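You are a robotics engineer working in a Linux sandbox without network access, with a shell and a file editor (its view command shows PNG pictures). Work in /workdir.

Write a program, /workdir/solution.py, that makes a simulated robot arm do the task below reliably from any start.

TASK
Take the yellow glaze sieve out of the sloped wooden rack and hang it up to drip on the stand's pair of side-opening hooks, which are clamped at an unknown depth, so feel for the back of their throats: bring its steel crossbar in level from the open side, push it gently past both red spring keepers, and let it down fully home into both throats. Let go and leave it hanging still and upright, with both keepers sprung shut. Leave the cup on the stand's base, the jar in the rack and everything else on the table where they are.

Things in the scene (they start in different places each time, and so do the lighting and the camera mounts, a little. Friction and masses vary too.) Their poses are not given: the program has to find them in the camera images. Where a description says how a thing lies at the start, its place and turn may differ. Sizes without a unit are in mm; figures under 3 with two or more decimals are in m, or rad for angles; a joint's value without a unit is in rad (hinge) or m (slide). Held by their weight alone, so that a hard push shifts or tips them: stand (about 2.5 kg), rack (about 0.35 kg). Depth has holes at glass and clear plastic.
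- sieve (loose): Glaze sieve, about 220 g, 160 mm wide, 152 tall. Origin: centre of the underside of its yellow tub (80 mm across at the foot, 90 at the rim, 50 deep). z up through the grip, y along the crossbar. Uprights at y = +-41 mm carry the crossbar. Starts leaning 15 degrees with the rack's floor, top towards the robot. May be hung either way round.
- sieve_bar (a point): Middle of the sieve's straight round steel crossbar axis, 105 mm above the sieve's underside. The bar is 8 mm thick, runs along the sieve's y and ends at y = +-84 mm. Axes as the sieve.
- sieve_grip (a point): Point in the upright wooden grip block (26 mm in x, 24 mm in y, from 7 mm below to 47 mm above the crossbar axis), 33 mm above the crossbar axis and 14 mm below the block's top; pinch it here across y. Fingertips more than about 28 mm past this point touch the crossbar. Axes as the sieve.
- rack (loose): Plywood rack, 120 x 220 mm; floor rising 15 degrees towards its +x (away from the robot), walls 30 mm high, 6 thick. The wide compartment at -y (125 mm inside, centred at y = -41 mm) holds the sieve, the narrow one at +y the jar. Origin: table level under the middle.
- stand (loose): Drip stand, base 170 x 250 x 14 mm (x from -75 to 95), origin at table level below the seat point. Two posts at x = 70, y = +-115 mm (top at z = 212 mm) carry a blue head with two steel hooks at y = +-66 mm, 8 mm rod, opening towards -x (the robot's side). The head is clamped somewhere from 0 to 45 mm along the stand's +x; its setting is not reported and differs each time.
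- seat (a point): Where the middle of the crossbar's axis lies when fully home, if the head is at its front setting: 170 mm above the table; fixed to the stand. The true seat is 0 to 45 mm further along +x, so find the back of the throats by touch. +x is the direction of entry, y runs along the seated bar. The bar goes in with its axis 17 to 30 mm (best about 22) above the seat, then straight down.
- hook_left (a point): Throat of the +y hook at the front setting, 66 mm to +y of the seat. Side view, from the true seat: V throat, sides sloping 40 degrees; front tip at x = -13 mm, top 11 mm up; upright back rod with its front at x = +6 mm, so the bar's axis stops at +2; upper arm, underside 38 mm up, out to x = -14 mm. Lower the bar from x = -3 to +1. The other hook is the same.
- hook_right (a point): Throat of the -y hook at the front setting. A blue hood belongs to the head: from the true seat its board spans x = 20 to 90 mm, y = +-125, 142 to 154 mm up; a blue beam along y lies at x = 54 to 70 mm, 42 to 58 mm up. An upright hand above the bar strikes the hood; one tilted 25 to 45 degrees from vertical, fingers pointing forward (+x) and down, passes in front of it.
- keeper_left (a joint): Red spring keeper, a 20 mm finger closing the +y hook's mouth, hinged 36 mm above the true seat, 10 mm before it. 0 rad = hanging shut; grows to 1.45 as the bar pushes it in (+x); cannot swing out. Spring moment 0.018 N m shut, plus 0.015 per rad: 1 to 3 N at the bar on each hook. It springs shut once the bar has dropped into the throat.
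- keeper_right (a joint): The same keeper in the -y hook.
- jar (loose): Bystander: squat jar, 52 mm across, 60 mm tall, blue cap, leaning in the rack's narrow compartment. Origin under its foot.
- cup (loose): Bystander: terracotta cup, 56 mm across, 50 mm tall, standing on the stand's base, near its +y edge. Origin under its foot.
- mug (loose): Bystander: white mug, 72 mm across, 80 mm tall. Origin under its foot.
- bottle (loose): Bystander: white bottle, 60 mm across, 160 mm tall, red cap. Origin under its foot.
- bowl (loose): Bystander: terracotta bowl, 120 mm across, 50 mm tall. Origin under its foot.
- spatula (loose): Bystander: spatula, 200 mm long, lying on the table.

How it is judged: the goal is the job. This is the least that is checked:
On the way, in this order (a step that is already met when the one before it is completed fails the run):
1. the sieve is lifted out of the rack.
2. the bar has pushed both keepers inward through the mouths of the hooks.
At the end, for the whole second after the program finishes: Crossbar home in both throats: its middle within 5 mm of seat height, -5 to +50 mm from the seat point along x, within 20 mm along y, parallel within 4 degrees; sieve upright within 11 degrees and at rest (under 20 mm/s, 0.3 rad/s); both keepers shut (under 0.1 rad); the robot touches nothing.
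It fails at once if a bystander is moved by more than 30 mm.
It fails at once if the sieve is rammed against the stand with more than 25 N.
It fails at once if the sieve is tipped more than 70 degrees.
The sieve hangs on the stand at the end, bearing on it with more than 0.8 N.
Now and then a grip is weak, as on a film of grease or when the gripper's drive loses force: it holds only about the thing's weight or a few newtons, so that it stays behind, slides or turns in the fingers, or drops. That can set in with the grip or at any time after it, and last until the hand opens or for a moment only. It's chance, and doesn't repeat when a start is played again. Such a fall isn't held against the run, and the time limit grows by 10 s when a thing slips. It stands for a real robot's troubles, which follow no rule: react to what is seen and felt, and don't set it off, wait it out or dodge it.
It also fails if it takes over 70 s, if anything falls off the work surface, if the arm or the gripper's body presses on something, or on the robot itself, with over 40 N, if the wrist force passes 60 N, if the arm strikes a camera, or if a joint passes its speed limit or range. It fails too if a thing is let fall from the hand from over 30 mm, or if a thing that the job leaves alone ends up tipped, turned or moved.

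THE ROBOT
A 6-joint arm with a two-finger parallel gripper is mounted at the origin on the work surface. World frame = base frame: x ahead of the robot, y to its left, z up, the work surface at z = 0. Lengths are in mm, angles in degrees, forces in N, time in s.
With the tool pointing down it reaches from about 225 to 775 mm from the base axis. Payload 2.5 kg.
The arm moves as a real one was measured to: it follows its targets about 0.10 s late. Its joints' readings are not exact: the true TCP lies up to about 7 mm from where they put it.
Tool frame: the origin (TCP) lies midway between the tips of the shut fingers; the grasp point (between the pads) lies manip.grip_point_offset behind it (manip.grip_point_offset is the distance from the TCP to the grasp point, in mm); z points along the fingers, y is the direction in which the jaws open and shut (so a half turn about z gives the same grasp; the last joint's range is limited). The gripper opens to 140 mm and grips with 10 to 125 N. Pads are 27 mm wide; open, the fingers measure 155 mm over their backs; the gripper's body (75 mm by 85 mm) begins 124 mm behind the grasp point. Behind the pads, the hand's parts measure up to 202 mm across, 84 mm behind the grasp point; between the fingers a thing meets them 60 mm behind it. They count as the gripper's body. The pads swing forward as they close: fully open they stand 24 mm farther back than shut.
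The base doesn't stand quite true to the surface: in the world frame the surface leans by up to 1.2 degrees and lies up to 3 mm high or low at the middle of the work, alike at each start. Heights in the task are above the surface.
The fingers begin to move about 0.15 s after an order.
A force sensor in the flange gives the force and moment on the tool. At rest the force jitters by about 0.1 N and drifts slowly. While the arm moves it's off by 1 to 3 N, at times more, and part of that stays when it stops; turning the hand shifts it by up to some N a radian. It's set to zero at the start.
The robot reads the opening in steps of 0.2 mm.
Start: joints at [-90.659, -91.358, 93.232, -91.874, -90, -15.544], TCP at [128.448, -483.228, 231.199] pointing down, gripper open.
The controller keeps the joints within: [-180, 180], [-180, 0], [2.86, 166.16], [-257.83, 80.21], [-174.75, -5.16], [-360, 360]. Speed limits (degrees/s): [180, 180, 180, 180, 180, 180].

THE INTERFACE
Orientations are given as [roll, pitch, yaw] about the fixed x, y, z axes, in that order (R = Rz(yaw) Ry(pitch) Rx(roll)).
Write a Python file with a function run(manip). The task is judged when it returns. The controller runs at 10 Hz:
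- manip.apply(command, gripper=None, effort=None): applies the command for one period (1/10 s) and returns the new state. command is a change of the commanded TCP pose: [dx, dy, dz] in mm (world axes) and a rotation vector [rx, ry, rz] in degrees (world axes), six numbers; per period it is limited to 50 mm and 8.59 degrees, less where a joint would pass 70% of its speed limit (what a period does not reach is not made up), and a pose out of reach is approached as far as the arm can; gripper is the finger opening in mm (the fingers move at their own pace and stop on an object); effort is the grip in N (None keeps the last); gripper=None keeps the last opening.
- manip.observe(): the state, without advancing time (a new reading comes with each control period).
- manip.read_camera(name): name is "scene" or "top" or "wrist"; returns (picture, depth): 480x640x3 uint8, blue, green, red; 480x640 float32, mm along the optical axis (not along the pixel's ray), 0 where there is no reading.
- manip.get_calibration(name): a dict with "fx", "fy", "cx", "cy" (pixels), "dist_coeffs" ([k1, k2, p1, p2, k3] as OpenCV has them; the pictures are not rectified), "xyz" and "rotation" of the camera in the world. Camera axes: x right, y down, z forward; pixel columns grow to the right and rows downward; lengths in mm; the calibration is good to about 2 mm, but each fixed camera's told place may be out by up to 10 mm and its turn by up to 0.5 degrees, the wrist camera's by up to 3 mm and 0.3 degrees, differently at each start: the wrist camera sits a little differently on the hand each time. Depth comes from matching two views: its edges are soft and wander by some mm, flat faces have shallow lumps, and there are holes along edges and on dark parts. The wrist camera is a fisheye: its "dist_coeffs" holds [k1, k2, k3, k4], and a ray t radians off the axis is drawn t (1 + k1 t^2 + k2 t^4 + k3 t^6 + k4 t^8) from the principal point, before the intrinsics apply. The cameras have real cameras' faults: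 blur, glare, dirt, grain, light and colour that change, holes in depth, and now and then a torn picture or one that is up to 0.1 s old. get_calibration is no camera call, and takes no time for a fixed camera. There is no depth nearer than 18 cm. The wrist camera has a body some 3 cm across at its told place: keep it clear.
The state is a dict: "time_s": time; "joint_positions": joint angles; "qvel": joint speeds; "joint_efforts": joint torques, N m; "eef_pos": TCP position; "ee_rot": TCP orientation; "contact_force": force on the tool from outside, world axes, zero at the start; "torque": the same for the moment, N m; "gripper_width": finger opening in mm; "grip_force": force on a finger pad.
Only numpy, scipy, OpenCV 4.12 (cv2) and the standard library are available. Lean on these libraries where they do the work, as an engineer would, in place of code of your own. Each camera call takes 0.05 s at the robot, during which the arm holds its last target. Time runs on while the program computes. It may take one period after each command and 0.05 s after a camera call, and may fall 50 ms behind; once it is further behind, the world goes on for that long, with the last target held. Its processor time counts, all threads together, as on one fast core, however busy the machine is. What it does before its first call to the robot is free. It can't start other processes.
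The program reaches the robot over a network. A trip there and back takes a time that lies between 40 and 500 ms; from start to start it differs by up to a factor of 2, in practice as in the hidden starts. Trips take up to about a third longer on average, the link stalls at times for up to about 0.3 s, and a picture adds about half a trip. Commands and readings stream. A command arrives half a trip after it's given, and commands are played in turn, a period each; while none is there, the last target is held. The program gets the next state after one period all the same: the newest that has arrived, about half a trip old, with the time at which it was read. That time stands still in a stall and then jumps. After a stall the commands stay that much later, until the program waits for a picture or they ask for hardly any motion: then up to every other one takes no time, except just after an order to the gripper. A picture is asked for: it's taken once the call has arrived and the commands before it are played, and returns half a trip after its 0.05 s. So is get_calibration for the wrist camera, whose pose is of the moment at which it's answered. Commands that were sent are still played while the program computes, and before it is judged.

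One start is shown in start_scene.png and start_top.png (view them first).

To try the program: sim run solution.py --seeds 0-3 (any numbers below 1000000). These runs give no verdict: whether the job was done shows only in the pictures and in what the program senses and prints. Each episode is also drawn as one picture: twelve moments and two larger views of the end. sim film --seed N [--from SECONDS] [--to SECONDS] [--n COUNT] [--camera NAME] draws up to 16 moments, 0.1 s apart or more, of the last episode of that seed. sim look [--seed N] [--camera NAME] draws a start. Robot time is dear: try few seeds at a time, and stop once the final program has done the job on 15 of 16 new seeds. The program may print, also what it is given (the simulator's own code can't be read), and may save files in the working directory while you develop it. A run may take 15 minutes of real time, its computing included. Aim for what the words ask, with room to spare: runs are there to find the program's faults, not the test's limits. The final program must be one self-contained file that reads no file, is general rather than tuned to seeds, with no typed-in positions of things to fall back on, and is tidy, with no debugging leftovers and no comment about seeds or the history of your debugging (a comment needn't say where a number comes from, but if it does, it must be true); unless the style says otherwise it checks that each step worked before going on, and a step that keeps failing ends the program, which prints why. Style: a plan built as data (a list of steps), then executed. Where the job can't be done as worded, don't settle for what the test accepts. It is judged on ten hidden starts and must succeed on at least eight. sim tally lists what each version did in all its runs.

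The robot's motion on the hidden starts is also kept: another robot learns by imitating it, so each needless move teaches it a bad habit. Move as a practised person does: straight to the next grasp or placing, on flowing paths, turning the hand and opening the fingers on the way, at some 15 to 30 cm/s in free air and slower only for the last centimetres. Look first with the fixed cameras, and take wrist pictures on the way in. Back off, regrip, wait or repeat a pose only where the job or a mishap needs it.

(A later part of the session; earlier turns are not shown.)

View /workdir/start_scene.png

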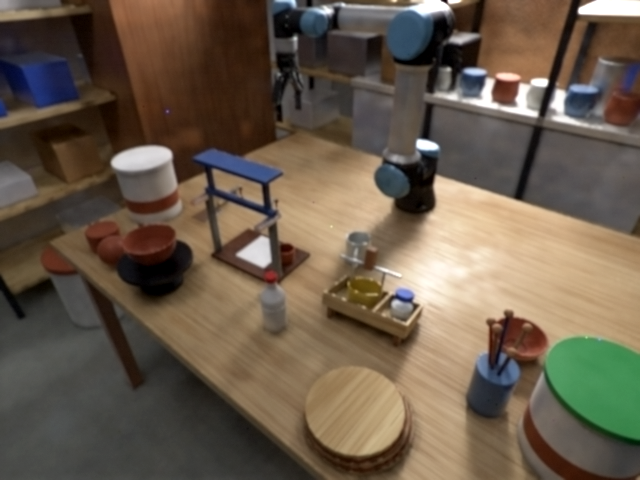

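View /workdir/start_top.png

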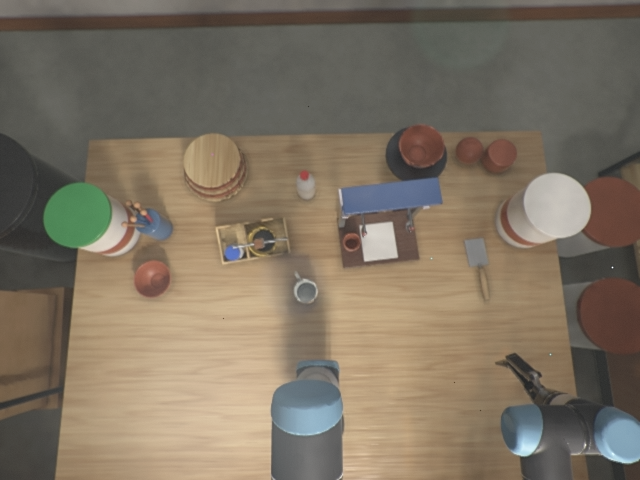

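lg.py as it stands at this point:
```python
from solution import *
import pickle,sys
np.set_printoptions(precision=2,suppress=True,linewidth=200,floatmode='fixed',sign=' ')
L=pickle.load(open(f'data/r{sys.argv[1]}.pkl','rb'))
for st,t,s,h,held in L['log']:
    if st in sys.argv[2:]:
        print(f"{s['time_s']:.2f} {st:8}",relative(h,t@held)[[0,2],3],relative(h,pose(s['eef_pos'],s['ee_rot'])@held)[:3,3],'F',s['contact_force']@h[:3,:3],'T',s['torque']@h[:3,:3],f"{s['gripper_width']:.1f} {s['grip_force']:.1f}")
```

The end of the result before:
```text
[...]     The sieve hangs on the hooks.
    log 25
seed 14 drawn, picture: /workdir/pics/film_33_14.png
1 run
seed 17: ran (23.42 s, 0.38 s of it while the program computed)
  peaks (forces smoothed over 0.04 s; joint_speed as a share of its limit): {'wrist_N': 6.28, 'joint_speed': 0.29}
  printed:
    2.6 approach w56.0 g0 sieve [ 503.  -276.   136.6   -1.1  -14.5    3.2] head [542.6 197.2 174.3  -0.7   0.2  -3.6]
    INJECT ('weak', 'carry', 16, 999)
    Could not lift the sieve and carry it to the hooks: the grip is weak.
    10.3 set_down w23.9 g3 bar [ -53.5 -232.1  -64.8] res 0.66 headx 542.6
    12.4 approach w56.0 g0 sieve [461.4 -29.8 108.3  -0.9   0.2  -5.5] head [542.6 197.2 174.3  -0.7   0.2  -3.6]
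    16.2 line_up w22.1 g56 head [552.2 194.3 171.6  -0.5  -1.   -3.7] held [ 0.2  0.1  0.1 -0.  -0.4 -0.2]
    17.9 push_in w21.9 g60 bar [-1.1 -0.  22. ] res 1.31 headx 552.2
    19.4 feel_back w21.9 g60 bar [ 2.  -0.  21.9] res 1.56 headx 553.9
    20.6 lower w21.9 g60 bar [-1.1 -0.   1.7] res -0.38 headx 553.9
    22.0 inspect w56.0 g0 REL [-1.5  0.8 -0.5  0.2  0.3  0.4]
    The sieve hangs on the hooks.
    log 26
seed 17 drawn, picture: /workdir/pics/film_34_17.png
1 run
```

```bash
cd /workdir; python3 lg.py 26 push_in feel_back lower | tail -38; sed -n '/^# -* moving/,$p' solution.py; awk 'length>118' solution.py
```

```text
16.90 push_in  [-20.13  23.00] [-27.94   0.03  22.71] F [ 0.63 -1.88 -2.96] T [ 0.09  1.24  0.02] 22.1 56.1
17.00 push_in  [-17.78  23.00] [-22.35  -0.07  22.57] F [-0.83 -2.43 -3.42] T [ 0.16  1.23  0.02] 22.1 56.1
17.09 push_in  [-15.43  23.00] [-19.47  -0.08  22.51] F [-1.43 -1.73 -2.83] T [ 0.11  1.27 -0.02] 22.1 56.1
17.20 push_in  [-13.08  23.00] [-16.78  -0.05  22.58] F [-1.38 -1.69 -3.10] T [ 0.13  1.29 -0.01] 22.1 56.1
17.30 push_in  [-10.73  23.00] [-14.56  -0.02  22.51] F [-3.46 -2.14 -3.09] T [ 0.10  1.98 -0.01] 21.9 59.9
17.39 push_in  [-8.38 23.00] [-12.51  -0.01  22.38] F [-4.14 -1.82 -3.32] T [ 0.10  2.18 -0.03] 21.9 59.9
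17.50 push_in  [-6.03 23.00] [-10.03   0.01  22.31] F [-4.67 -1.71 -2.79] T [ 0.09  2.41 -0.01] 21.9 60.0
17.60 push_in  [-3.68 23.00] [-7.78  0.04 22.17] F [-5.49 -1.55 -3.52] T [ 0.09  2.53 -0.04] 21.9 59.9
17.70 push_in  [-1.33 23.00] [-5.47  0.02 22.07] F [-5.44 -1.19 -4.17] T [ 0.10  2.62 -0.04] 21.9 59.9
17.80 push_in  [  0.50  23.00] [-3.18  0.01 22.01] F [-4.31 -1.87 -4.16] T [ 0.10  2.67 -0.01] 21.9 59.9
17.90 push_in  [  0.50  23.00] [-1.14 -0.01 21.97] F [-4.69 -1.81 -5.19] T [ 0.11  2.58 -0.02] 21.9 59.9
17.99 feel_back [  0.80  23.00] [-0.35 -0.04 21.93] F [-4.59 -1.97 -4.99] T [ 0.10  2.59 -0.02] 21.9 59.9
18.10 feel_back [  1.10  23.00] [-0.05 -0.00 21.95] F [-4.39 -2.05 -5.27] T [ 0.10  2.61 -0.02] 21.9 59.9
18.20 feel_back [  1.40  23.00] [ 0.27 -0.02 21.97] F [-3.98 -1.93 -5.06] T [ 0.09  2.61 -0.01] 21.9 59.9
18.30 feel_back [  1.70  23.00] [  0.55   0.00  21.94] F [-4.26 -1.63 -5.08] T [ 0.09  2.61 -0.01] 21.9 59.9
18.40 feel_back [  2.00  23.00] [ 0.85 -0.02 21.92] F [-4.14 -1.86 -5.24] T [ 0.10  2.59 -0.01] 21.9 59.9
18.50 feel_back [  2.30  23.00] [ 1.15 -0.02 21.95] F [-4.20 -2.11 -4.53] T [ 0.08  2.60 -0.01] 21.9 59.9
18.60 feel_back [  2.60  23.00] [ 1.47 -0.02 21.96] F [-4.20 -1.87 -4.55] T [ 0.08  2.59 -0.01] 21.9 59.9
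18.70 feel_back [  2.90  23.00] [ 1.76 -0.03 21.95] F [-4.40 -1.53 -4.52] T [ 0.06  2.57 -0.03] 21.9 59.8
18.80 feel_back [  3.20  23.00] [ 2.05 -0.01 21.93] F [-4.50 -1.83 -4.91] T [ 0.07  2.55 -0.03] 21.9 59.8
18.89 feel_back [  3.50  23.00] [ 2.33 -0.03 21.93] F [-4.27 -1.58 -5.09] T [ 0.08  2.55 -0.03] 21.9 59.8
19.00 feel_back [  3.80  23.00] [ 2.64 -0.01 21.92] F [-4.14 -1.34 -5.32] T [ 0.09  2.52 -0.03] 21.9 59.8
19.09 feel_back [  4.10  23.00] [ 2.92 -0.02 21.89] F [-4.16 -1.82 -5.63] T [ 0.09  2.50 -0.03] 21.9 59.8
19.12 feel_back [  4.40  23.00] [ 3.04 -0.02 21.94] F [-4.32 -1.72 -5.65] T [ 0.10  2.49 -0.04] 21.9 59.8
19.29 feel_back [  4.40  23.00] [ 3.54 -0.01 21.93] F [-4.94 -1.62 -5.40] T [ 0.07  2.62 -0.05] 21.9 59.8
19.40 feel_back [  4.70  23.00] [ 3.62 -0.03 21.86] F [-5.34 -1.62 -5.38] T [ 0.05  2.83 -0.06] 21.9 59.8
19.50 lower    [  1.03  22.42] [ 2.11 -0.02 21.83] F [-5.91 -1.58 -5.42] T [ 0.07  3.03 -0.05] 21.9 59.8
19.60 lower    [-0.91 20.84] [ 1.20 -0.04 21.54] F [-3.00 -2.15 -6.58] T [ 0.13  2.23 -0.02] 21.9 59.6
19.70 lower    [-1.00 17.06] [-0.59 -0.04 20.46] F [-3.10 -2.33 -5.25] T [ 0.04  2.39 -0.01] 21.9 59.7
19.80 lower    [-1.00 13.21] [-1.43  0.00 17.84] F [-2.88 -2.02 -5.34] T [ 0.12  2.28  0.01] 21.9 59.7
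19.90 lower    [-1.00  9.36] [-1.57 -0.03 14.11] F [-1.66 -2.41 -5.19] T [ 0.09  1.62 -0.03] 21.9 59.8
20.00 lower    [-1.00  5.51] [-1.19 -0.06 10.85] F [-1.96 -2.16 -3.37] T [ 0.12  1.30  0.00] 21.9 59.8
20.10 lower    [-1.00  3.00] [-1.20 -0.06  7.25] F [-1.75 -2.12 -3.04] T [ 0.12  1.29 -0.00] 21.9 59.8
20.20 lower    [-1.00  3.00] [-1.26 -0.05  4.08] F [-0.95 -2.18 -3.11] T [ 0.14  1.30  0.02] 21.9 59.8
20.30 lower    [-1.00  2.55] [-1.30 -0.05  2.67] F [-0.94 -1.86 -2.88] T [ 0.11  1.32  0.02] 21.9 59.8
20.40 lower    [-1.00  2.10] [-1.22 -0.03  2.39] F [-0.94 -1.90 -2.78] T [ 0.10  1.30 -0.00] 21.9 59.8
20.50 lower    [-1.00  1.65] [-1.20 -0.04  1.99] F [-0.62 -2.09 -2.49] T [ 0.12  1.14  0.01] 21.9 59.8
20.59 lower    [-1.00  1.20] [-1.09 -0.02  1.74] F [ 0.05 -1.93 -1.39] T [ 0.10  0.89  0.02] 21.9 59.9
# ---------------------------------------------------------------- moving

def trajectory(waypoints, speeds, rounding):
    """One pose per period along the waypoints, with rounded corners, from rest to rest.
    Each leg has its own speed; a degree of turn counts as 3 mm of way."""
    waypoints = np.array(waypoints)
    legs = [max(np.linalg.norm(b[:3, 3] - a[:3, 3]), 3 * np.linalg.norm(turn(a, b)), 0.01)
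            for a, b in zip(waypoints, waypoints[1:])]
    knots = np.r_[0, np.cumsum(legs)]
    way, step = np.linspace(0, knots[-1], 400, retstep=True)
    turns = Slerp(knots, Rotation.from_matrix(waypoints[:, :3, :3] @ waypoints[0, :3, :3].T))(way).as_rotvec()
    path = np.c_[interp1d(knots, waypoints[:, :3, 3], axis=0)(way), turns]
    padded = np.pad(path, ((399, 399), (0, 0)), "reflect", reflect_type="odd")
    path = gaussian_filter1d(padded, min(rounding / step, 90), axis=0)[399:-399]

    bend = np.linalg.norm(np.gradient(np.gradient(path[:, :3], axis=0), axis=0), axis=1) / step ** 2
    limit = np.asarray(speeds, float)[np.searchsorted(knots[1:-1], way)] ** 2
    limit = np.minimum(limit, ACCELERATION / (bend + 1e-9))
    limit[[0, -1]] = 0
    speed = np.sqrt((limit + 2 * ACCELERATION * abs(way[:, None] - way)).min(1))
    times = np.r_[0, np.cumsum(2 * step / (speed[1:] + speed[:-1]))]
    samples = interp1d(times, path, axis=0)(np.linspace(0, times[-1], int(np.ceil(times[-1] / PERIOD)) + 1)[1:])
    poses = shifted(np.eye(4), samples[:, :3])
    poses[:, :3, :3] = Rotation.from_rotvec(samples[:, 3:]).as_matrix() @ waypoints[0, :3, :3]
    return poses


class Robot:
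    """The arm, hand and cameras."""

    def __init__(self, manip):
        self.manip = manip
        self.state = manip.observe()
        self.target = self.tcp
        self.fresh = True                       # whether the last state was a new reading
        self.grip_forces = deque([0.0], maxlen=2)
        self.lenses = {}
        wrist = manip.get_calibration("wrist")
        self.lenses["wrist"] = Lens(wrist)
        self.wrist_mount = relative(self.tcp, pose(wrist["xyz"], wrist["rotation"]))

    @property
    def tcp(self):
        return pose(self.state["eef_pos"], self.state["ee_rot"])

    @property
    def holding(self):
        return BLOCK_WIDTH / 2 < self.state["gripper_width"] < BLOCK_WIDTH + 1

    def command(self, target, opening=None):
        before = self.state["time_s"]
        change = np.r_[target[:3, 3] - self.target[:3, 3], turn(self.target, target)]
        self.state = self.manip.apply(change, opening, None if opening is None else GRIP_FORCE)
        self.target = target
        self.fresh = self.state["time_s"] > before + PERIOD / 2
        if self.fresh:
            self.grip_forces.append(self.state["grip_force"])

    def move(self, waypoints, speeds, rounding=15.0, opening=None, watch=None):
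        """Follow a path; `watch` is called after each period and may end the step."""
        for target in trajectory([self.target, *waypoints], speeds, rounding):
            self.command(target, opening)
            opening = None
            if watch:
                watch()

    def settle(self, within=1.5):
        """Wait until the arm has caught up with its target."""
        for _ in range(15):
            self.command(self.target)
            if self.fresh and np.linalg.norm(self.tcp[:3, 3] - self.target[:3, 3]) < within:
                return
        raise StepFailed("the arm did not reach its target")

    def halt(self):
        """Come to rest, and take the pose reached as the target if the two have parted."""
        try:
            self.settle(within=3)
        except StepFailed:
            self.target = self.tcp

    def feel(self, direction, reach, load, rise, pace):
        """Creep on, `pace` mm a period, until load() has risen; False if it never does.
        While the link stalls nothing can be felt, so the arm waits."""
        readings = [load()]
        for _ in range(round(reach / pace)):
            self.command(pose(pace * direction) @ self.target)
            while not self.fresh:
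                self.command(self.target)
            if load() - np.median(readings[-7:]) > rise:
                return True
            readings.append(load())
        return False

    def work_fingers(self, opening):
        """Open or close the hand and wait until the fingers have stopped."""
        start = width = self.state["gripper_width"]
        self.command(self.target, opening)
        for _ in range(15):
            self.command(self.target)
            before, width = width, self.state["gripper_width"]
            if abs(width - opening) < 5 or (self.fresh and abs(width - start) > 2 and abs(width - before) < 0.5):
                return

    def look(self, name):
        picture, depth = self.manip.read_camera(name)
        self.state = self.manip.observe()
        if name == "wrist":
            return View(self.lenses[name], self.tcp @ self.wrist_mount, picture, depth)
        calibration = self.manip.get_calibration(name)
        if name not in self.lenses:
            self.lenses[name] = Lens(calibration)
        return View(self.lenses[name], pose(calibration["xyz"], calibration["rotation"]), picture, depth)

    def see(self, measure, cameras=("wrist",) * 3):
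        """Apply a measurement to a picture, and to further ones if that fails."""
        for name in cameras[:-1]:
            with suppress(StepFailed):
                return measure(self.look(name))
        return measure(self.look(cameras[-1]))


# ---------------------------------------------------------------- the steps

class Job:
    """What is known about the scene, and the steps that act on it."""

    def __init__(self, manip):
        self.robot = Robot(manip)
        self.grasp = (pose((0, 0, GRIP_HEIGHT), (180, -HAND_TILT, 0))
                      @ pose((0, 0, manip.grip_point_offset)))     # TCP in the sieve's frame
        self.held = np.linalg.inv(self.grasp)                      # sieve in the TCP's frame
        self.table = self.head = self.clutter = self.survey_error = None
        self.sieve = None                                          # where it last rested
        self.free_moment = 0.0                                     # with the sieve held in free air

    def hand_at(self, sieve):
        """The TCP pose that puts the held sieve there, as far as the hand may tilt for it."""
        fingers = self.held[2, :3]
        tilt = np.degrees(np.arctan2(fingers[0], -fingers[2]))
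        return sieve @ pose(rpy=(0, tilt - np.clip(tilt, 26, 44), 0)) @ np.linalg.inv(self.held)

    def hand_for(self, x, z):
        """The TCP pose that holds the sieve upright with its bar at x, z from the seat."""
        return self.hand_at(self.head @ pose((x, 0, z)))

    def bar(self):
        """Where the held bar is, from the seat."""
        return relative(self.head, self.robot.tcp @ self.held)[:3, 3]

    def resistance(self):
        """The load on the bar as a moment at the wrist, which is steadier than the force:
        about 0.25 N m for each newton that pushes it back, 0.15 for each that pulls it down."""
        return -self.robot.state["torque"] @ self.robot.tcp[:3, 1] - self.free_moment

    def check_grip(self):
        if not self.robot.holding:
            raise StepFailed("the sieve is not between the fingers")
        if max(self.robot.grip_forces) < GRIP_FORCE / 3:
            raise StepFailed("the grip is weak")
        if self.robot.state["gripper_width"] < BLOCK_WIDTH - 4:
            raise StepFailed("the pads hold only an edge of the grip block")

    def sight_held(self, view):
        """The sieve's pose in the hand, where it may have slid and turned mostly out of sight."""
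        tcp = self.robot.tcp
        sieve = tcp @ self.held
        with suppress(StepFailed):
            return relative(tcp, fit_sieve(view, shifted(sieve, cube(5, 5))))
        slips = [pose((x, 0, GRIP_HEIGHT + z), (0, angle, 0)) @ pose((0, 0, -GRIP_HEIGHT))
                 for x, z, angle in product(range(-20, 21, 5), range(-35, 11, 5), range(-40, 41, 10))]
        return relative(tcp, fit_sieve(view, sieve @ np.array(slips), tries=3, least_agreement=0.12))

    def touch_down(self, ground, reach=8, pace=0.45):
        """Creep down the z axis of `ground` until something takes the sieve's weight."""
        return self.robot.feel(-ground[:3, 2], reach, lambda: -self.resistance(), 0.3, pace)

    def round_the_stand(self, start, end, ahead):
        """Waypoints of the flattest arc between two poses that keeps away from the robot's base
        and passes the stand so far ahead of the seat, unless it starts or ends nearer."""
        for x, y, _ in to_local(self.head, np.array([start[:3, 3], end[:3, 3]])):
            if abs(y) < STAND_BERTH:
                ahead = min(ahead, -x)
        shares = np.linspace(0, 1, 17)[1:-1, None]
        chord = start[:3, 3] + shares * (end[:3, 3] - start[:3, 3])
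        bows = np.array([(x, y, 0) for x, y in product(range(-200, 201, 10), repeat=2)])
        arcs = chord + 4 * shares * (1 - shares) * bows[:, None]
        x, y, _ = np.moveaxis(to_local(self.head, arcs), -1, 0)
        inmost = min(430, np.hypot(*start[:2, 3]), np.hypot(*end[:2, 3]))
        trespass = (np.minimum(x + ahead, STAND_BERTH - abs(y)).clip(0).max(1)
                    + 0.3 * (inmost - np.hypot(arcs[..., 0], arcs[..., 1])).clip(0).max(1))
        waypoints = shifted(np.eye(4), arcs[np.argmin(20 * trespass + np.linalg.norm(bows, axis=1))])
        waypoints[:, :3, :3] = Rotation.from_rotvec(shares * turn(start, end), degrees=True).as_matrix() @ start[:3, :3]
        return list(waypoints)

    def survey(self):
        def measure(view):
            self.table = find_table(view)
            self.head = find_head(view, self.table)
            self.sieve = find_sieve(view, self.table, (166, 182), [RACK_LEAN], range(-42, 43, 6),
                                    lambda points: np.hypot(points[:, 0], points[:, 1]) < REACH[1])
            self.clutter = view.points[to_local(self.table, view.points)[:, 2] > 10]
        self.robot.see(measure, ("top", "top", "scene"))

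    def approach(self):
        robot, rough = self.robot, self.sieve
        goal = rough @ self.grasp @ pose((0, 0, -VIEW_DISTANCE))
        waypoints = [*self.round_the_stand(robot.target, goal, ahead=110), goal]
        robot.move(waypoints, [FREE_SPEED] * len(waypoints), opening=OPENING)
        robot.settle()
        self.sieve = robot.see(lambda view: fit_sieve(view, shifted(rough, cube(24, 6))))
        if self.survey_error is None:
            # Most of the fixed camera's error at the sieve is shared by all else that it saw.
            self.survey_error = pose(0.7 * (self.sieve[:3, 3] - rough[:3, 3]))
            self.table, self.head = self.survey_error @ self.table, self.survey_error @ self.head
            self.clutter = to_world(self.survey_error, self.clutter)

    def pinch(self):
        robot = self.robot
        goal = self.sieve @ self.grasp
        robot.move([goal @ pose((0, 0, -back)) for back in (40, 15, 0)], [150, 150, 70], rounding=6)
        robot.work_fingers(0)
        self.held = relative(robot.tcp, self.sieve)
        self.check_grip()

    def carry(self):
        robot = self.robot
        x, y, z = self.bar()
        if abs(y) > STAND_BERTH:
            lift = [self.hand_at(self.sieve @ pose((3, 0, 100)))]
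        else:
            # Taken up at the stand: come out in front of it, and stay low while under the head.
            out, up = min(0, -ENTRY_DISTANCE - x), ENTRY_HEIGHT - z + 0.1 * abs(y)
            first = 18 if abs(y) < 150 else up
            lift = [pose(self.head[:3, :3] @ shift) @ robot.target
                    for shift in ((0, 0, first), (out, 0, first), (out, 0, up))]
        goal = self.hand_for(-ENTRY_DISTANCE, ENTRY_HEIGHT)
        waypoints = [*lift, *self.round_the_stand(lift[-1], goal, ahead=42), goal]
        robot.move(waypoints, [CARRY_SPEED] * len(waypoints), rounding=22 / len(lift), watch=self.check_grip)
        robot.settle()

    def line_up(self):
        before = self.held
        self.head, self.held = self.robot.see(lambda view: (fit_head(view, self.head), self.sight_held(view)))
        self.free_moment += self.resistance()
        slip = relative(before, self.held)
        if np.hypot(slip[0, 3], slip[2, 3]) > 8 or lean(slip) > 8:
            raise StepFailed("the sieve has slipped in the fingers")

    def push_in(self):
        def watch():
            self.check_grip()
            if self.resistance() > 2.8:
                raise StepFailed("the bar is blocked")
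            if self.resistance() < np.interp(self.bar()[0], (-12, -8), (0.5, 0.8), left=-np.inf):
                raise StepFailed("the keepers' springs are not felt")
        self.robot.move([self.hand_for(x, ENTRY_HEIGHT) for x in (-32, -21, 0.5)], [100, 100, 25],
                        rounding=3, watch=watch)
        self.robot.settle(within=2.6)
        watch()

    def feel_back(self):
        if not self.robot.feel(self.head[:3, 0], 7, self.resistance, 0.09, pace=0.3):
            raise StepFailed("the back of the throats is not felt")
        self.head = self.head @ pose((self.bar()[0] - BACK_STOP, 0, 0))

    def lower(self):
        self.robot.move([self.hand_for(-1, z) for z in (self.bar()[2], 3)], [30, 40], rounding=1)
        self.robot.settle()
        if self.resistance() > 0.35:
            raise StepFailed("the keepers have not sprung past the bar")
        if not self.touch_down(self.head):
            raise StepFailed("the throats do not take the sieve's weight")

    def let_go(self):
        robot = self.robot
        robot.work_fingers(OPENING)
        if robot.holding:
            raise StepFailed("the hand did not open")
        robot.move([robot.target @ pose((0, 0, -VIEW_DISTANCE))], [180])
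        robot.settle()

    def inspect(self):
        def measure(view):
            self.sieve = fit_sieve(view, shifted(self.head, cube(10, 5)))
            hung = relative(self.head, self.sieve)
            in_throats = to_world(hung, [(0, -66, 0), (0, 66, 0)])[:, [0, 2]]
            if abs(in_throats).max() > 4 or abs(hung[1, 3]) > 14 or lean(hung) > 8:
                raise StepFailed("the sieve does not hang upright and home in both throats")
        self.robot.see(measure)

    def free_spot(self):
        """An upright pose for the held sieve on the nearest clear patch of table, or on the
        stand's base in front of the hooks."""
        here = (self.robot.tcp @ self.held)[:3, 3]
        grid = np.array([(x, y, 0) for x, y in product(range(-200, 201, 20), repeat=2)])
        spots = to_world(self.table, to_local(self.table, here) * (1, 1, 0) + grid)
        room = cKDTree(self.clutter[:, :2]).query(spots[:, :2], k=[5])[0][:, 0]
        reach = np.hypot(spots[:, 0], spots[:, 1])
        x, y, _ = to_local(self.head, spots).T
        off_stand = (x < -ENTRY_DISTANCE) | (abs(y) > STAND_BERTH + 10)
        spots = np.vstack([spots[(room > 85) & off_stand & (spots[:, 0] > 380) & (reach < 650)],
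                           to_world(self.head, (-38, 0, BASE_HEIGHT - SEAT_HEIGHT))])
        detour = np.linalg.norm(spots - here, axis=1) + 0.3 * np.linalg.norm(spots - self.head[:3, 3], axis=1)
        spot = self.head.copy()
        spot[:3, 3] = spots[np.argmin(detour)] + (0, 0, SIEVE_FOOT)
        return spot

    def set_down(self):
        """Stand the sieve back where it was if it is still over that place, or else on a free spot."""
        robot, spot = self.robot, self.sieve
        if np.hypot(*relative(spot, robot.tcp @ self.held)[:2, 3]) > 25:
            spot = self.free_spot()
            low = spot @ pose((0, 0, 45)) @ self.grasp
            over = pose((0, 0, max(0, robot.target[2, 3] - low[2, 3]))) @ low
            at_hooks = np.linalg.norm(self.bar()) < 45
            robot.move([over, low], [50 if at_hooks else 150, 100], rounding=4)
            robot.settle()
        self.sieve = spot
        if not robot.holding:
            raise StepFailed("the sieve is not between the fingers")
        try:
            self.held = self.sight_held(robot.look("wrist"))
        except StepFailed:
            # With no telling how far it has slid, the whole way down is felt.
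            self.touch_down(spot, relative(spot, robot.tcp @ self.held)[2, 3] + 5, pace=0.9)
            return
        hand = robot.target
        if lean(hand @ self.held) > RACK_LEAN + 4:
            hand = self.hand_at(spot)
        foot = relative(spot, hand @ self.held) @ pose((0, 0, -SIEVE_FOOT))
        gap = foot[2, 3] + SIEVE_FOOT - FOOT_RADIUS * np.sin(np.radians(lean(foot)))
        if gap > 3:
            # A sieve that has swung plumb has its foot over the rack's near wall: aim further in.
            across = min(46, 3 + lean(foot) / 2 - foot[0, 3])
            robot.move([pose(spot[:3, :3] @ (across, -foot[1, 3], down)) @ hand for down in (0, min(0, 6 - gap))],
                       [80, 80], rounding=4)
            robot.settle(within=2.6)
            self.touch_down(spot, 12, pace=0.7)

    def search(self):
        """Draw the empty hand out of the way and find where the sieve has got to."""
        def possible(points):
            x, y, _ = to_local(self.head, points).T
            on_stand = (x > -30) & (abs(y) < 145) & ((x > 20) | (abs(y) > 30))
            return ~on_stand & (np.linalg.norm(points[:, :2] - lost, axis=1) < 200)

        def measure(view):
            sieve = find_sieve(view, self.table, (135, 230), (0, RACK_LEAN), range(-60, 61, 12), possible)
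            return fit_sieve(view, shifted(sieve, cube(10, 5))) if view.lens is robot.lenses["wrist"] else sieve
        robot, lost = self.robot, self.robot.tcp[:2, 3]
        robot.work_fingers(OPENING)
        robot.move([robot.target @ pose((-35, 0, -45))], [180])
        robot.settle()
        self.sieve = robot.see(measure, ("wrist", "top", "scene"))

    def replan(self, failed):
        """Take stock after a failed step, and return the steps that finish the job from there."""
        if failed is SURVEY:
            return PLAN
        robot = self.robot
        robot.halt()
        if failed is PINCH:
            return [LET_GO, *FETCH, *HANG]
        if robot.holding and failed in HANG:
            with suppress(StepFailed):
                self.held = self.sight_held(robot.look("wrist"))
                x, _, z = self.bar()
                if x > -6 and z < 30:       # past the tips, and so over the throats
                    return [LOWER, LET_GO, INSPECT] if z > 3 else [LET_GO, INSPECT]
        if robot.holding:
            return [SET_DOWN, LET_GO, *FETCH, *HANG]
        self.search()
        if np.linalg.norm(relative(self.head, self.sieve)[:3, 3]) > 25:
            return [*FETCH, *HANG]
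        return [APPROACH, PINCH, LOWER, LET_GO, INSPECT] if failed is INSPECT else [INSPECT]


# ---------------------------------------------------------------- the plan

Step = namedtuple("Step", "name action")

SURVEY = Step("find the sieve and the stand", Job.survey)
APPROACH = Step("approach the sieve", Job.approach)
PINCH = Step("pinch the grip block", Job.pinch)
CARRY = Step("lift the sieve and carry it to the hooks", Job.carry)
LINE_UP = Step("line the bar up with the hooks", Job.line_up)
PUSH_IN = Step("push the bar past the keepers", Job.push_in)
FEEL_BACK = Step("feel for the back of the throats", Job.feel_back)
LOWER = Step("let the bar down into the throats", Job.lower)
LET_GO = Step("let go and withdraw", Job.let_go)
INSPECT = Step("see that the sieve hangs", Job.inspect)
SET_DOWN = Step("set the sieve down for a new grip", Job.set_down)

FETCH = [APPROACH, PINCH, CARRY, LINE_UP]
HANG = [PUSH_IN, FEEL_BACK, LOWER, LET_GO, INSPECT]
PLAN = [SURVEY, *FETCH, *HANG]


def execute(job, plan):
    """Work through the plan; a failed step replaces what is left of it."""
    steps, failures = list(plan), Counter()
    while steps:
        step = steps.pop(0)
        try:
            step.action(job)
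        except StepFailed as failure:
            print(f"Could not {step.name}: {failure}.")
            failures[step] += 1
            if failures[step] == MAX_FAILURES:
                raise StepFailed(f"failed {MAX_FAILURES} times to {step.name}") from failure
            steps = list(job.replan(step))


def run(manip):
    try:
        execute(Job(manip), PLAN)
    except StepFailed as failure:
        print(f"Giving up: {failure}.")
    else:
        print("The sieve hangs on the hooks.")
        waypoints[:, :3, :3] = Rotation.from_rotvec(shares * turn(start, end), degrees=True).as_matrix() @ start[:3, :3]
```

```bash
cd /workdir; python3 - <<'E'
s=open('solution.py').read()
def rep(a,b):
    global s
    assert s.count(a)==1,a
    s=s.replace(a,b)
rep('''        if self.robot.state["gripper_width"] < BLOCK_WIDTH - 4:
            raise StepFailed("the pads hold only an edge of the grip block")
''','''        if self.robot.state["gripper_width"] < self.gripped_width - 1:
            raise StepFailed("the grip block is sliding out of the pads")
''')
rep("        self.held = relative(robot.tcp, self.sieve)\n","        self.held, self.gripped_width = relative(robot.tcp, self.sieve), robot.state[\"gripper_width\"]\n")
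rep("        self.free_moment = 0.0 ","        self.gripped_width = BLOCK_WIDTH\n        self.free_moment = 0.0 ")
rep("if x > -6 and z < 30:       # past","if x > (-11 if z < 13 else -6) and z < 30:      # past")
rep("        waypoints[:, :3, :3] = Rotation.from_rotvec(shares * turn(start, end), degrees=True).as_matrix() @ start[:3, :3]","        turns = Rotation.from_rotvec(shares * turn(start, end), degrees=True)\n        waypoints[:, :3, :3] = turns.as_matrix() @ start[:3, :3]")
rep('''    try:
        execute(Job(manip), PLAN)''','''    job = Job(manip)
    try:
        execute(job, PLAN)''')
rep('''        print("The sieve hangs on the hooks.")''','''        hung = relative(job.head, job.sieve)
        print(f"The sieve hangs: bar {hung[:3, 3].round(1)} mm from the seat, {lean(hung):.1f} degrees off upright.")''')
open('solution.py','w').write(s)
E
sim run solution.py --seeds 100-107
```

```text
seed 100: ran (15.09 s, 0.28 s of it while the program computed)
  peaks (forces smoothed over 0.04 s; joint_speed as a share of its limit): {'wrist_N': 6.61, 'joint_speed': 0.31}
  printed:
    The sieve hangs: bar [-0.6  0.5  0.4] mm from the seat, 1.3 degrees off upright.
seed 101: ran (16.07 s, 0.26 s of it while the program computed)
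  peaks (forces smoothed over 0.04 s; joint_speed as a share of its limit): {'wrist_N': 7.08, 'joint_speed': 0.35}
  printed:
    The sieve hangs: bar [-0.6  0.7  0.1] mm from the seat, 0.5 degrees off upright.
seed 102: ran (14.25 s, 0.26 s of it while the program computed)
  peaks (forces smoothed over 0.04 s; joint_speed as a share of its limit): {'wrist_N': 6.83, 'joint_speed': 0.26}
  printed:
    The sieve hangs: bar [0.2 0.6 0. ] mm from the seat, 0.3 degrees off upright.
seed 103: ran (15.62 s, 0.25 s of it while the program computed)
  peaks (forces smoothed over 0.04 s; joint_speed as a share of its limit): {'wrist_N': 6.68, 'joint_speed': 0.29}
  printed:
    The sieve hangs: bar [-0.6  0.5 -0. ] mm from the seat, 0.4 degrees off upright.
seed 104: ran (14.83 s, 0.26 s of it while the program computed)
  peaks (forces smoothed over 0.04 s; joint_speed as a share of its limit): {'wrist_N': 6.64, 'joint_speed': 0.26}
  printed:
    The sieve hangs: bar [-0.5  0.1 -0.4] mm from the seat, 0.5 degrees off upright.
seed 105: ran (15.41 s, 0.23 s of it while the program computed)
  peaks (forces smoothed over 0.04 s; joint_speed as a share of its limit): {'wrist_N': 6.55, 'joint_speed': 0.23}
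  printed:
    The sieve hangs: bar [-0.4  0.1 -0.3] mm from the seat, 0.1 degrees off upright.
seed 106: ran (15.94 s, 0.3 s of it while the program computed)
  peaks (forces smoothed over 0.04 s; joint_speed as a share of its limit): {'wrist_N': 7.01, 'joint_speed': 0.3}
  printed:
    The sieve hangs: bar [-0.3  0.9 -0.2] mm from the seat, 0.4 degrees off upright.
seed 107: ran (14.91 s, 0.27 s of it while the program computed)
  peaks (forces smoothed over 0.04 s; joint_speed as a share of its limit): {'wrist_N': 7.11, 'joint_speed': 0.27}
  printed:
    The sieve hangs: bar [-0.1  0.6  0.2] mm from the seat, 0.7 degrees off upright.
seed 100 drawn, picture: /workdir/pics/film_42_100.png
seed 101 drawn, picture: /workdir/pics/film_42_101.png
seed 102 drawn, picture: /workdir/pics/film_42_102.png
seed 103 drawn, picture: /workdir/pics/film_42_103.png
seed 104 drawn, picture: /workdir/pics/film_42_104.png
seed 105 drawn, picture: /workdir/pics/film_42_105.png
seed 106 drawn, picture: /workdir/pics/film_42_106.png
seed 107 drawn, picture: /workdir/pics/film_42_107.png
8 run
```

```bash
cd /workdir; sim run solution.py --seeds 108-115; sim film --seed 101 --from 10 --to 16.1 --n 12 --camera wrist; sim tally
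```

View /workdir/pics/film_42_102.png

```text
seed 108: ran (15.5 s, 0.31 s of it while the program computed)
  peaks (forces smoothed over 0.04 s; joint_speed as a share of its limit): {'wrist_N': 7.17, 'joint_speed': 0.23}
  printed:
    The sieve hangs: bar [-0.4  0.5 -0.5] mm from the seat, 0.5 degrees off upright.
seed 109: ran (17.47 s, 0.3 s of it while the program computed)
  peaks (forces smoothed over 0.04 s; joint_speed as a share of its limit): {'wrist_N': 6.62, 'joint_speed': 0.28}
  printed:
    The sieve hangs: bar [-0.3 -0.1  0. ] mm from the seat, 0.3 degrees off upright.
seed 110: ran (15.97 s, 0.3 s of it while the program computed)
  peaks (forces smoothed over 0.04 s; joint_speed as a share of its limit): {'wrist_N': 7.04, 'joint_speed': 0.26}
  printed:
    The sieve hangs: bar [ 0.3  0.4 -0.4] mm from the seat, 0.3 degrees off upright.
seed 111: ran (14.27 s, 0.26 s of it while the program computed)
  peaks (forces smoothed over 0.04 s; joint_speed as a share of its limit): {'wrist_N': 6.32, 'joint_speed': 0.26}
  printed:
    The sieve hangs: bar [-0.5  0.5  0.2] mm from the seat, 0.5 degrees off upright.
seed 112: ran (15.1 s, 0.23 s of it while the program computed)
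  peaks (forces smoothed over 0.04 s; joint_speed as a share of its limit): {'wrist_N': 6.35, 'joint_speed': 0.31}
  printed:
    The sieve hangs: bar [-0.1  0.3 -0.3] mm from the seat, 0.8 degrees off upright.
seed 113: ran (14.88 s, 0.25 s of it while the program computed)
  peaks (forces smoothed over 0.04 s; joint_speed as a share of its limit): {'wrist_N': 6.77, 'joint_speed': 0.27}
  printed:
    The sieve hangs: bar [ 0.1 -0.3 -0.3] mm from the seat, 0.5 degrees off upright.
seed 114: ran (15.54 s, 0.25 s of it while the program computed)
  peaks (forces smoothed over 0.04 s; joint_speed as a share of its limit): {'wrist_N': 6.36, 'joint_speed': 0.32}
  printed:
    The sieve hangs: bar [-0.2  0.2 -0.1] mm from the seat, 0.1 degrees off upright.
seed 115: ran (15.35 s, 0.23 s of it while the program computed)
  peaks (forces smoothed over 0.04 s; joint_speed as a share of its limit): {'wrist_N': 6.44, 'joint_speed': 0.3}
  printed:
    The sieve hangs: bar [ 0.2  1.6 -0.1] mm from the seat, 0.5 degrees off upright.
seed 108 drawn, picture: /workdir/pics/film_50_108.png
seed 109 drawn, picture: /workdir/pics/film_50_109.png
seed 110 drawn, picture: /workdir/pics/film_50_110.png
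seed 111 drawn, picture: /workdir/pics/film_50_111.png
seed 112 drawn, picture: /workdir/pics/film_50_112.png
seed 113 drawn, picture: /workdir/pics/film_50_113.png
seed 114 drawn, picture: /workdir/pics/film_50_114.png
seed 115 drawn, picture: /workdir/pics/film_50_115.png
8 run
picture: /workdir/pics/part_0_101.png
versions 1-8: 23 runs
version 9, devf.py: 1 runs, on seeds 14; peak wrist force 8 N, highest fall 0 mm, largest shift of a thing to be left alone 0 mm
version 10, devf.py: 1 runs, on seeds 15; peak wrist force 4 N, highest fall 55 mm, largest shift of a thing to be left alone 7 mm
version 11, devf.py: 1 runs, on seeds 16; peak wrist force 6 N, highest fall 4 mm, largest shift of a thing to be left alone 0 mm
version 12, devf.py: 1 runs, on seeds 12; peak wrist force 7 N, highest fall 0 mm, largest shift of a thing to be left alone 0 mm
version 13, devf.py: 1 runs, on seeds 13; peak wrist force 4 N, highest fall 24 mm, largest shift of a thing to be left alone 0 mm
version 14, devf.py: 1 runs, on seeds 14; peak wrist force 4 N, highest fall 0 mm, largest shift of a thing to be left alone 0 mm
version 15, devf.py: 1 runs, on seeds 15; peak wrist force 6 N, highest fall 1 mm, largest shift of a thing to be left alone 0 mm
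version 16, devf.py: 1 runs, on seeds 16; peak wrist force 6 N, highest fall 6 mm, largest shift of a thing to be left alone 0 mm
version 17, devf.py: 1 runs, on seeds 13; peak wrist force 7 N, highest fall 0 mm, largest shift of a thing to be left alone 0 mm
version 18, devf.py: 1 runs, on seeds 14; peak wrist force 7 N, highest fall 1 mm, largest shift of a thing to be left alone 1 mm
version 19, devf.py: 1 runs, on seeds 17; peak wrist force 6 N, highest fall 0 mm, largest shift of a thing to be left alone 0 mm
version 20, solution.py as it stands: 16 runs, on seeds 100-115; peak wrist force 7 N, highest fall 0 mm, largest shift of a thing to be left alone 0 mm
```

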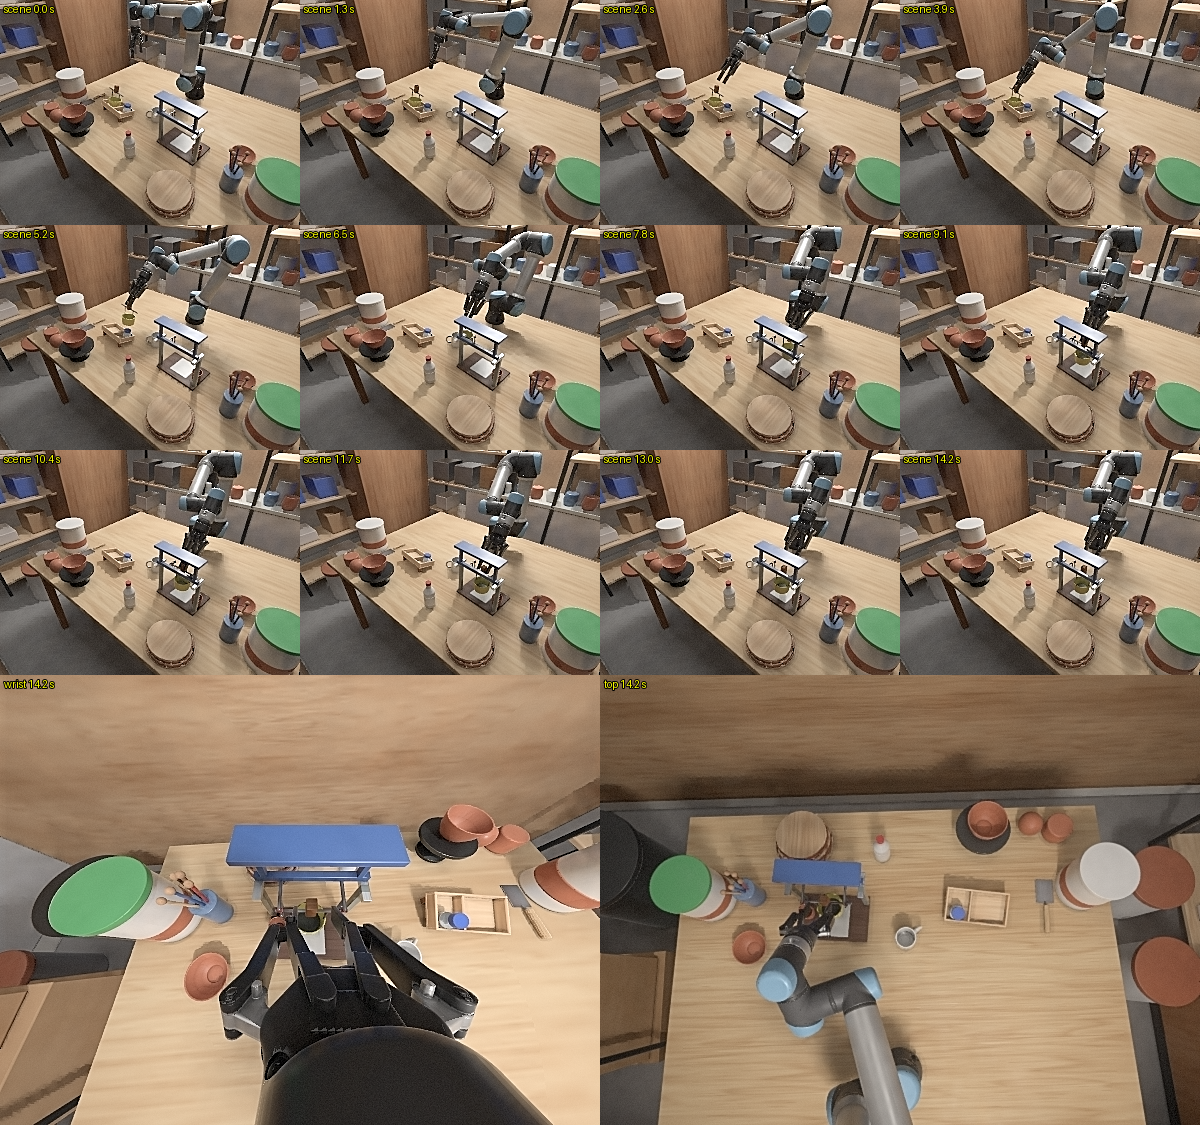

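```bash
cd /workdir; p=$(sim film --seed 100 --from 14.1 --to 15.0 --n 4 --camera wrist | awk '{print $2}'); cp $p a.png; grep -n -i -E "seed|debug|pickle|open\(|print" solution.py; python3 - <<'E'
import re
s=open('solution.py').read()
print([n for n in set(re.findall(r'def (\w+)',s)+re.findall(r'^([A-Z_]+) =',s,re.M)) if len(re.findall(r'\b'+n+r'\b',s))<2], len(s.splitlines()))
E
```

View /workdir/a.png

```text
744:            print(f"Could not {step.name}: {failure}.")
756:        print(f"Giving up: {failure}.")
759:        print(f"The sieve hangs: bar {hung[:3, 3].round(1)} mm from the seat, {lean(hung):.1f} degrees off upright.")
['run'] 759
```

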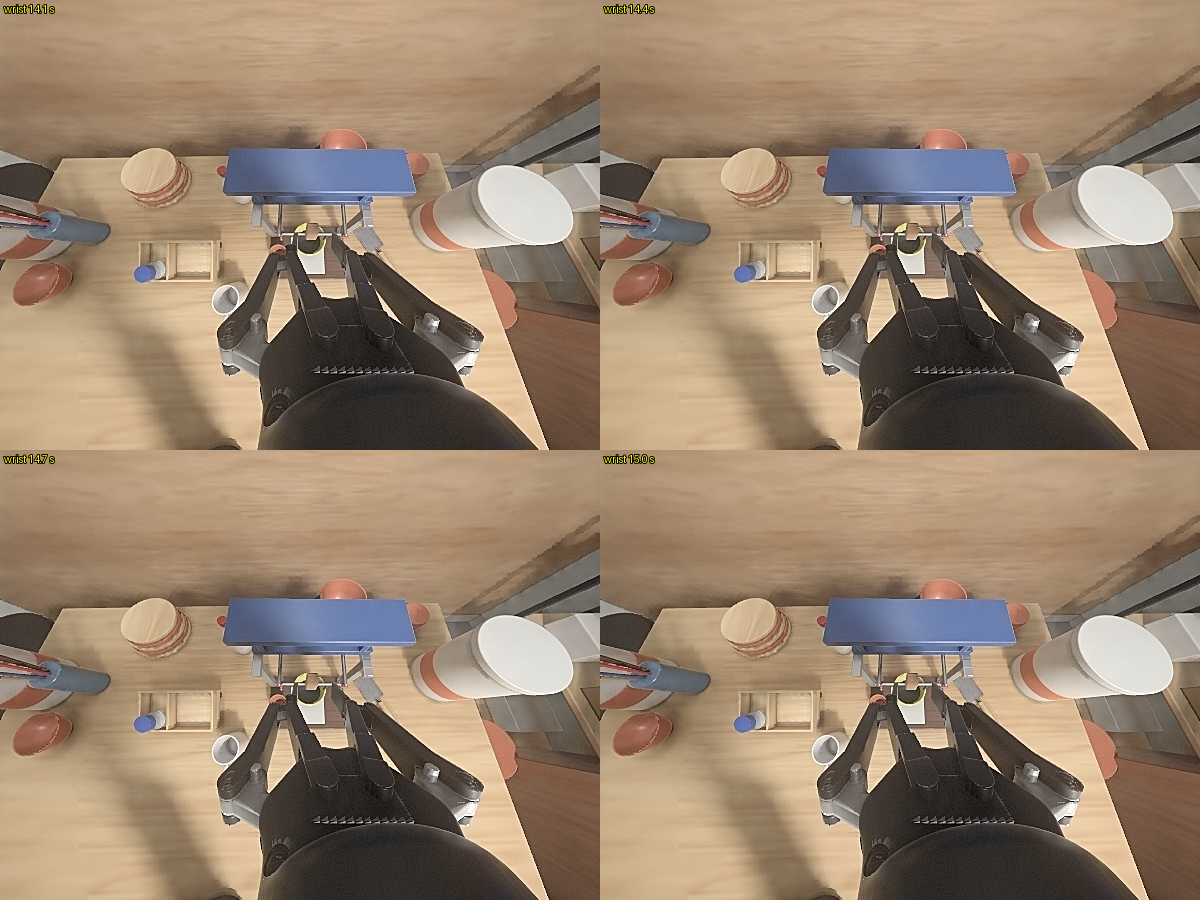

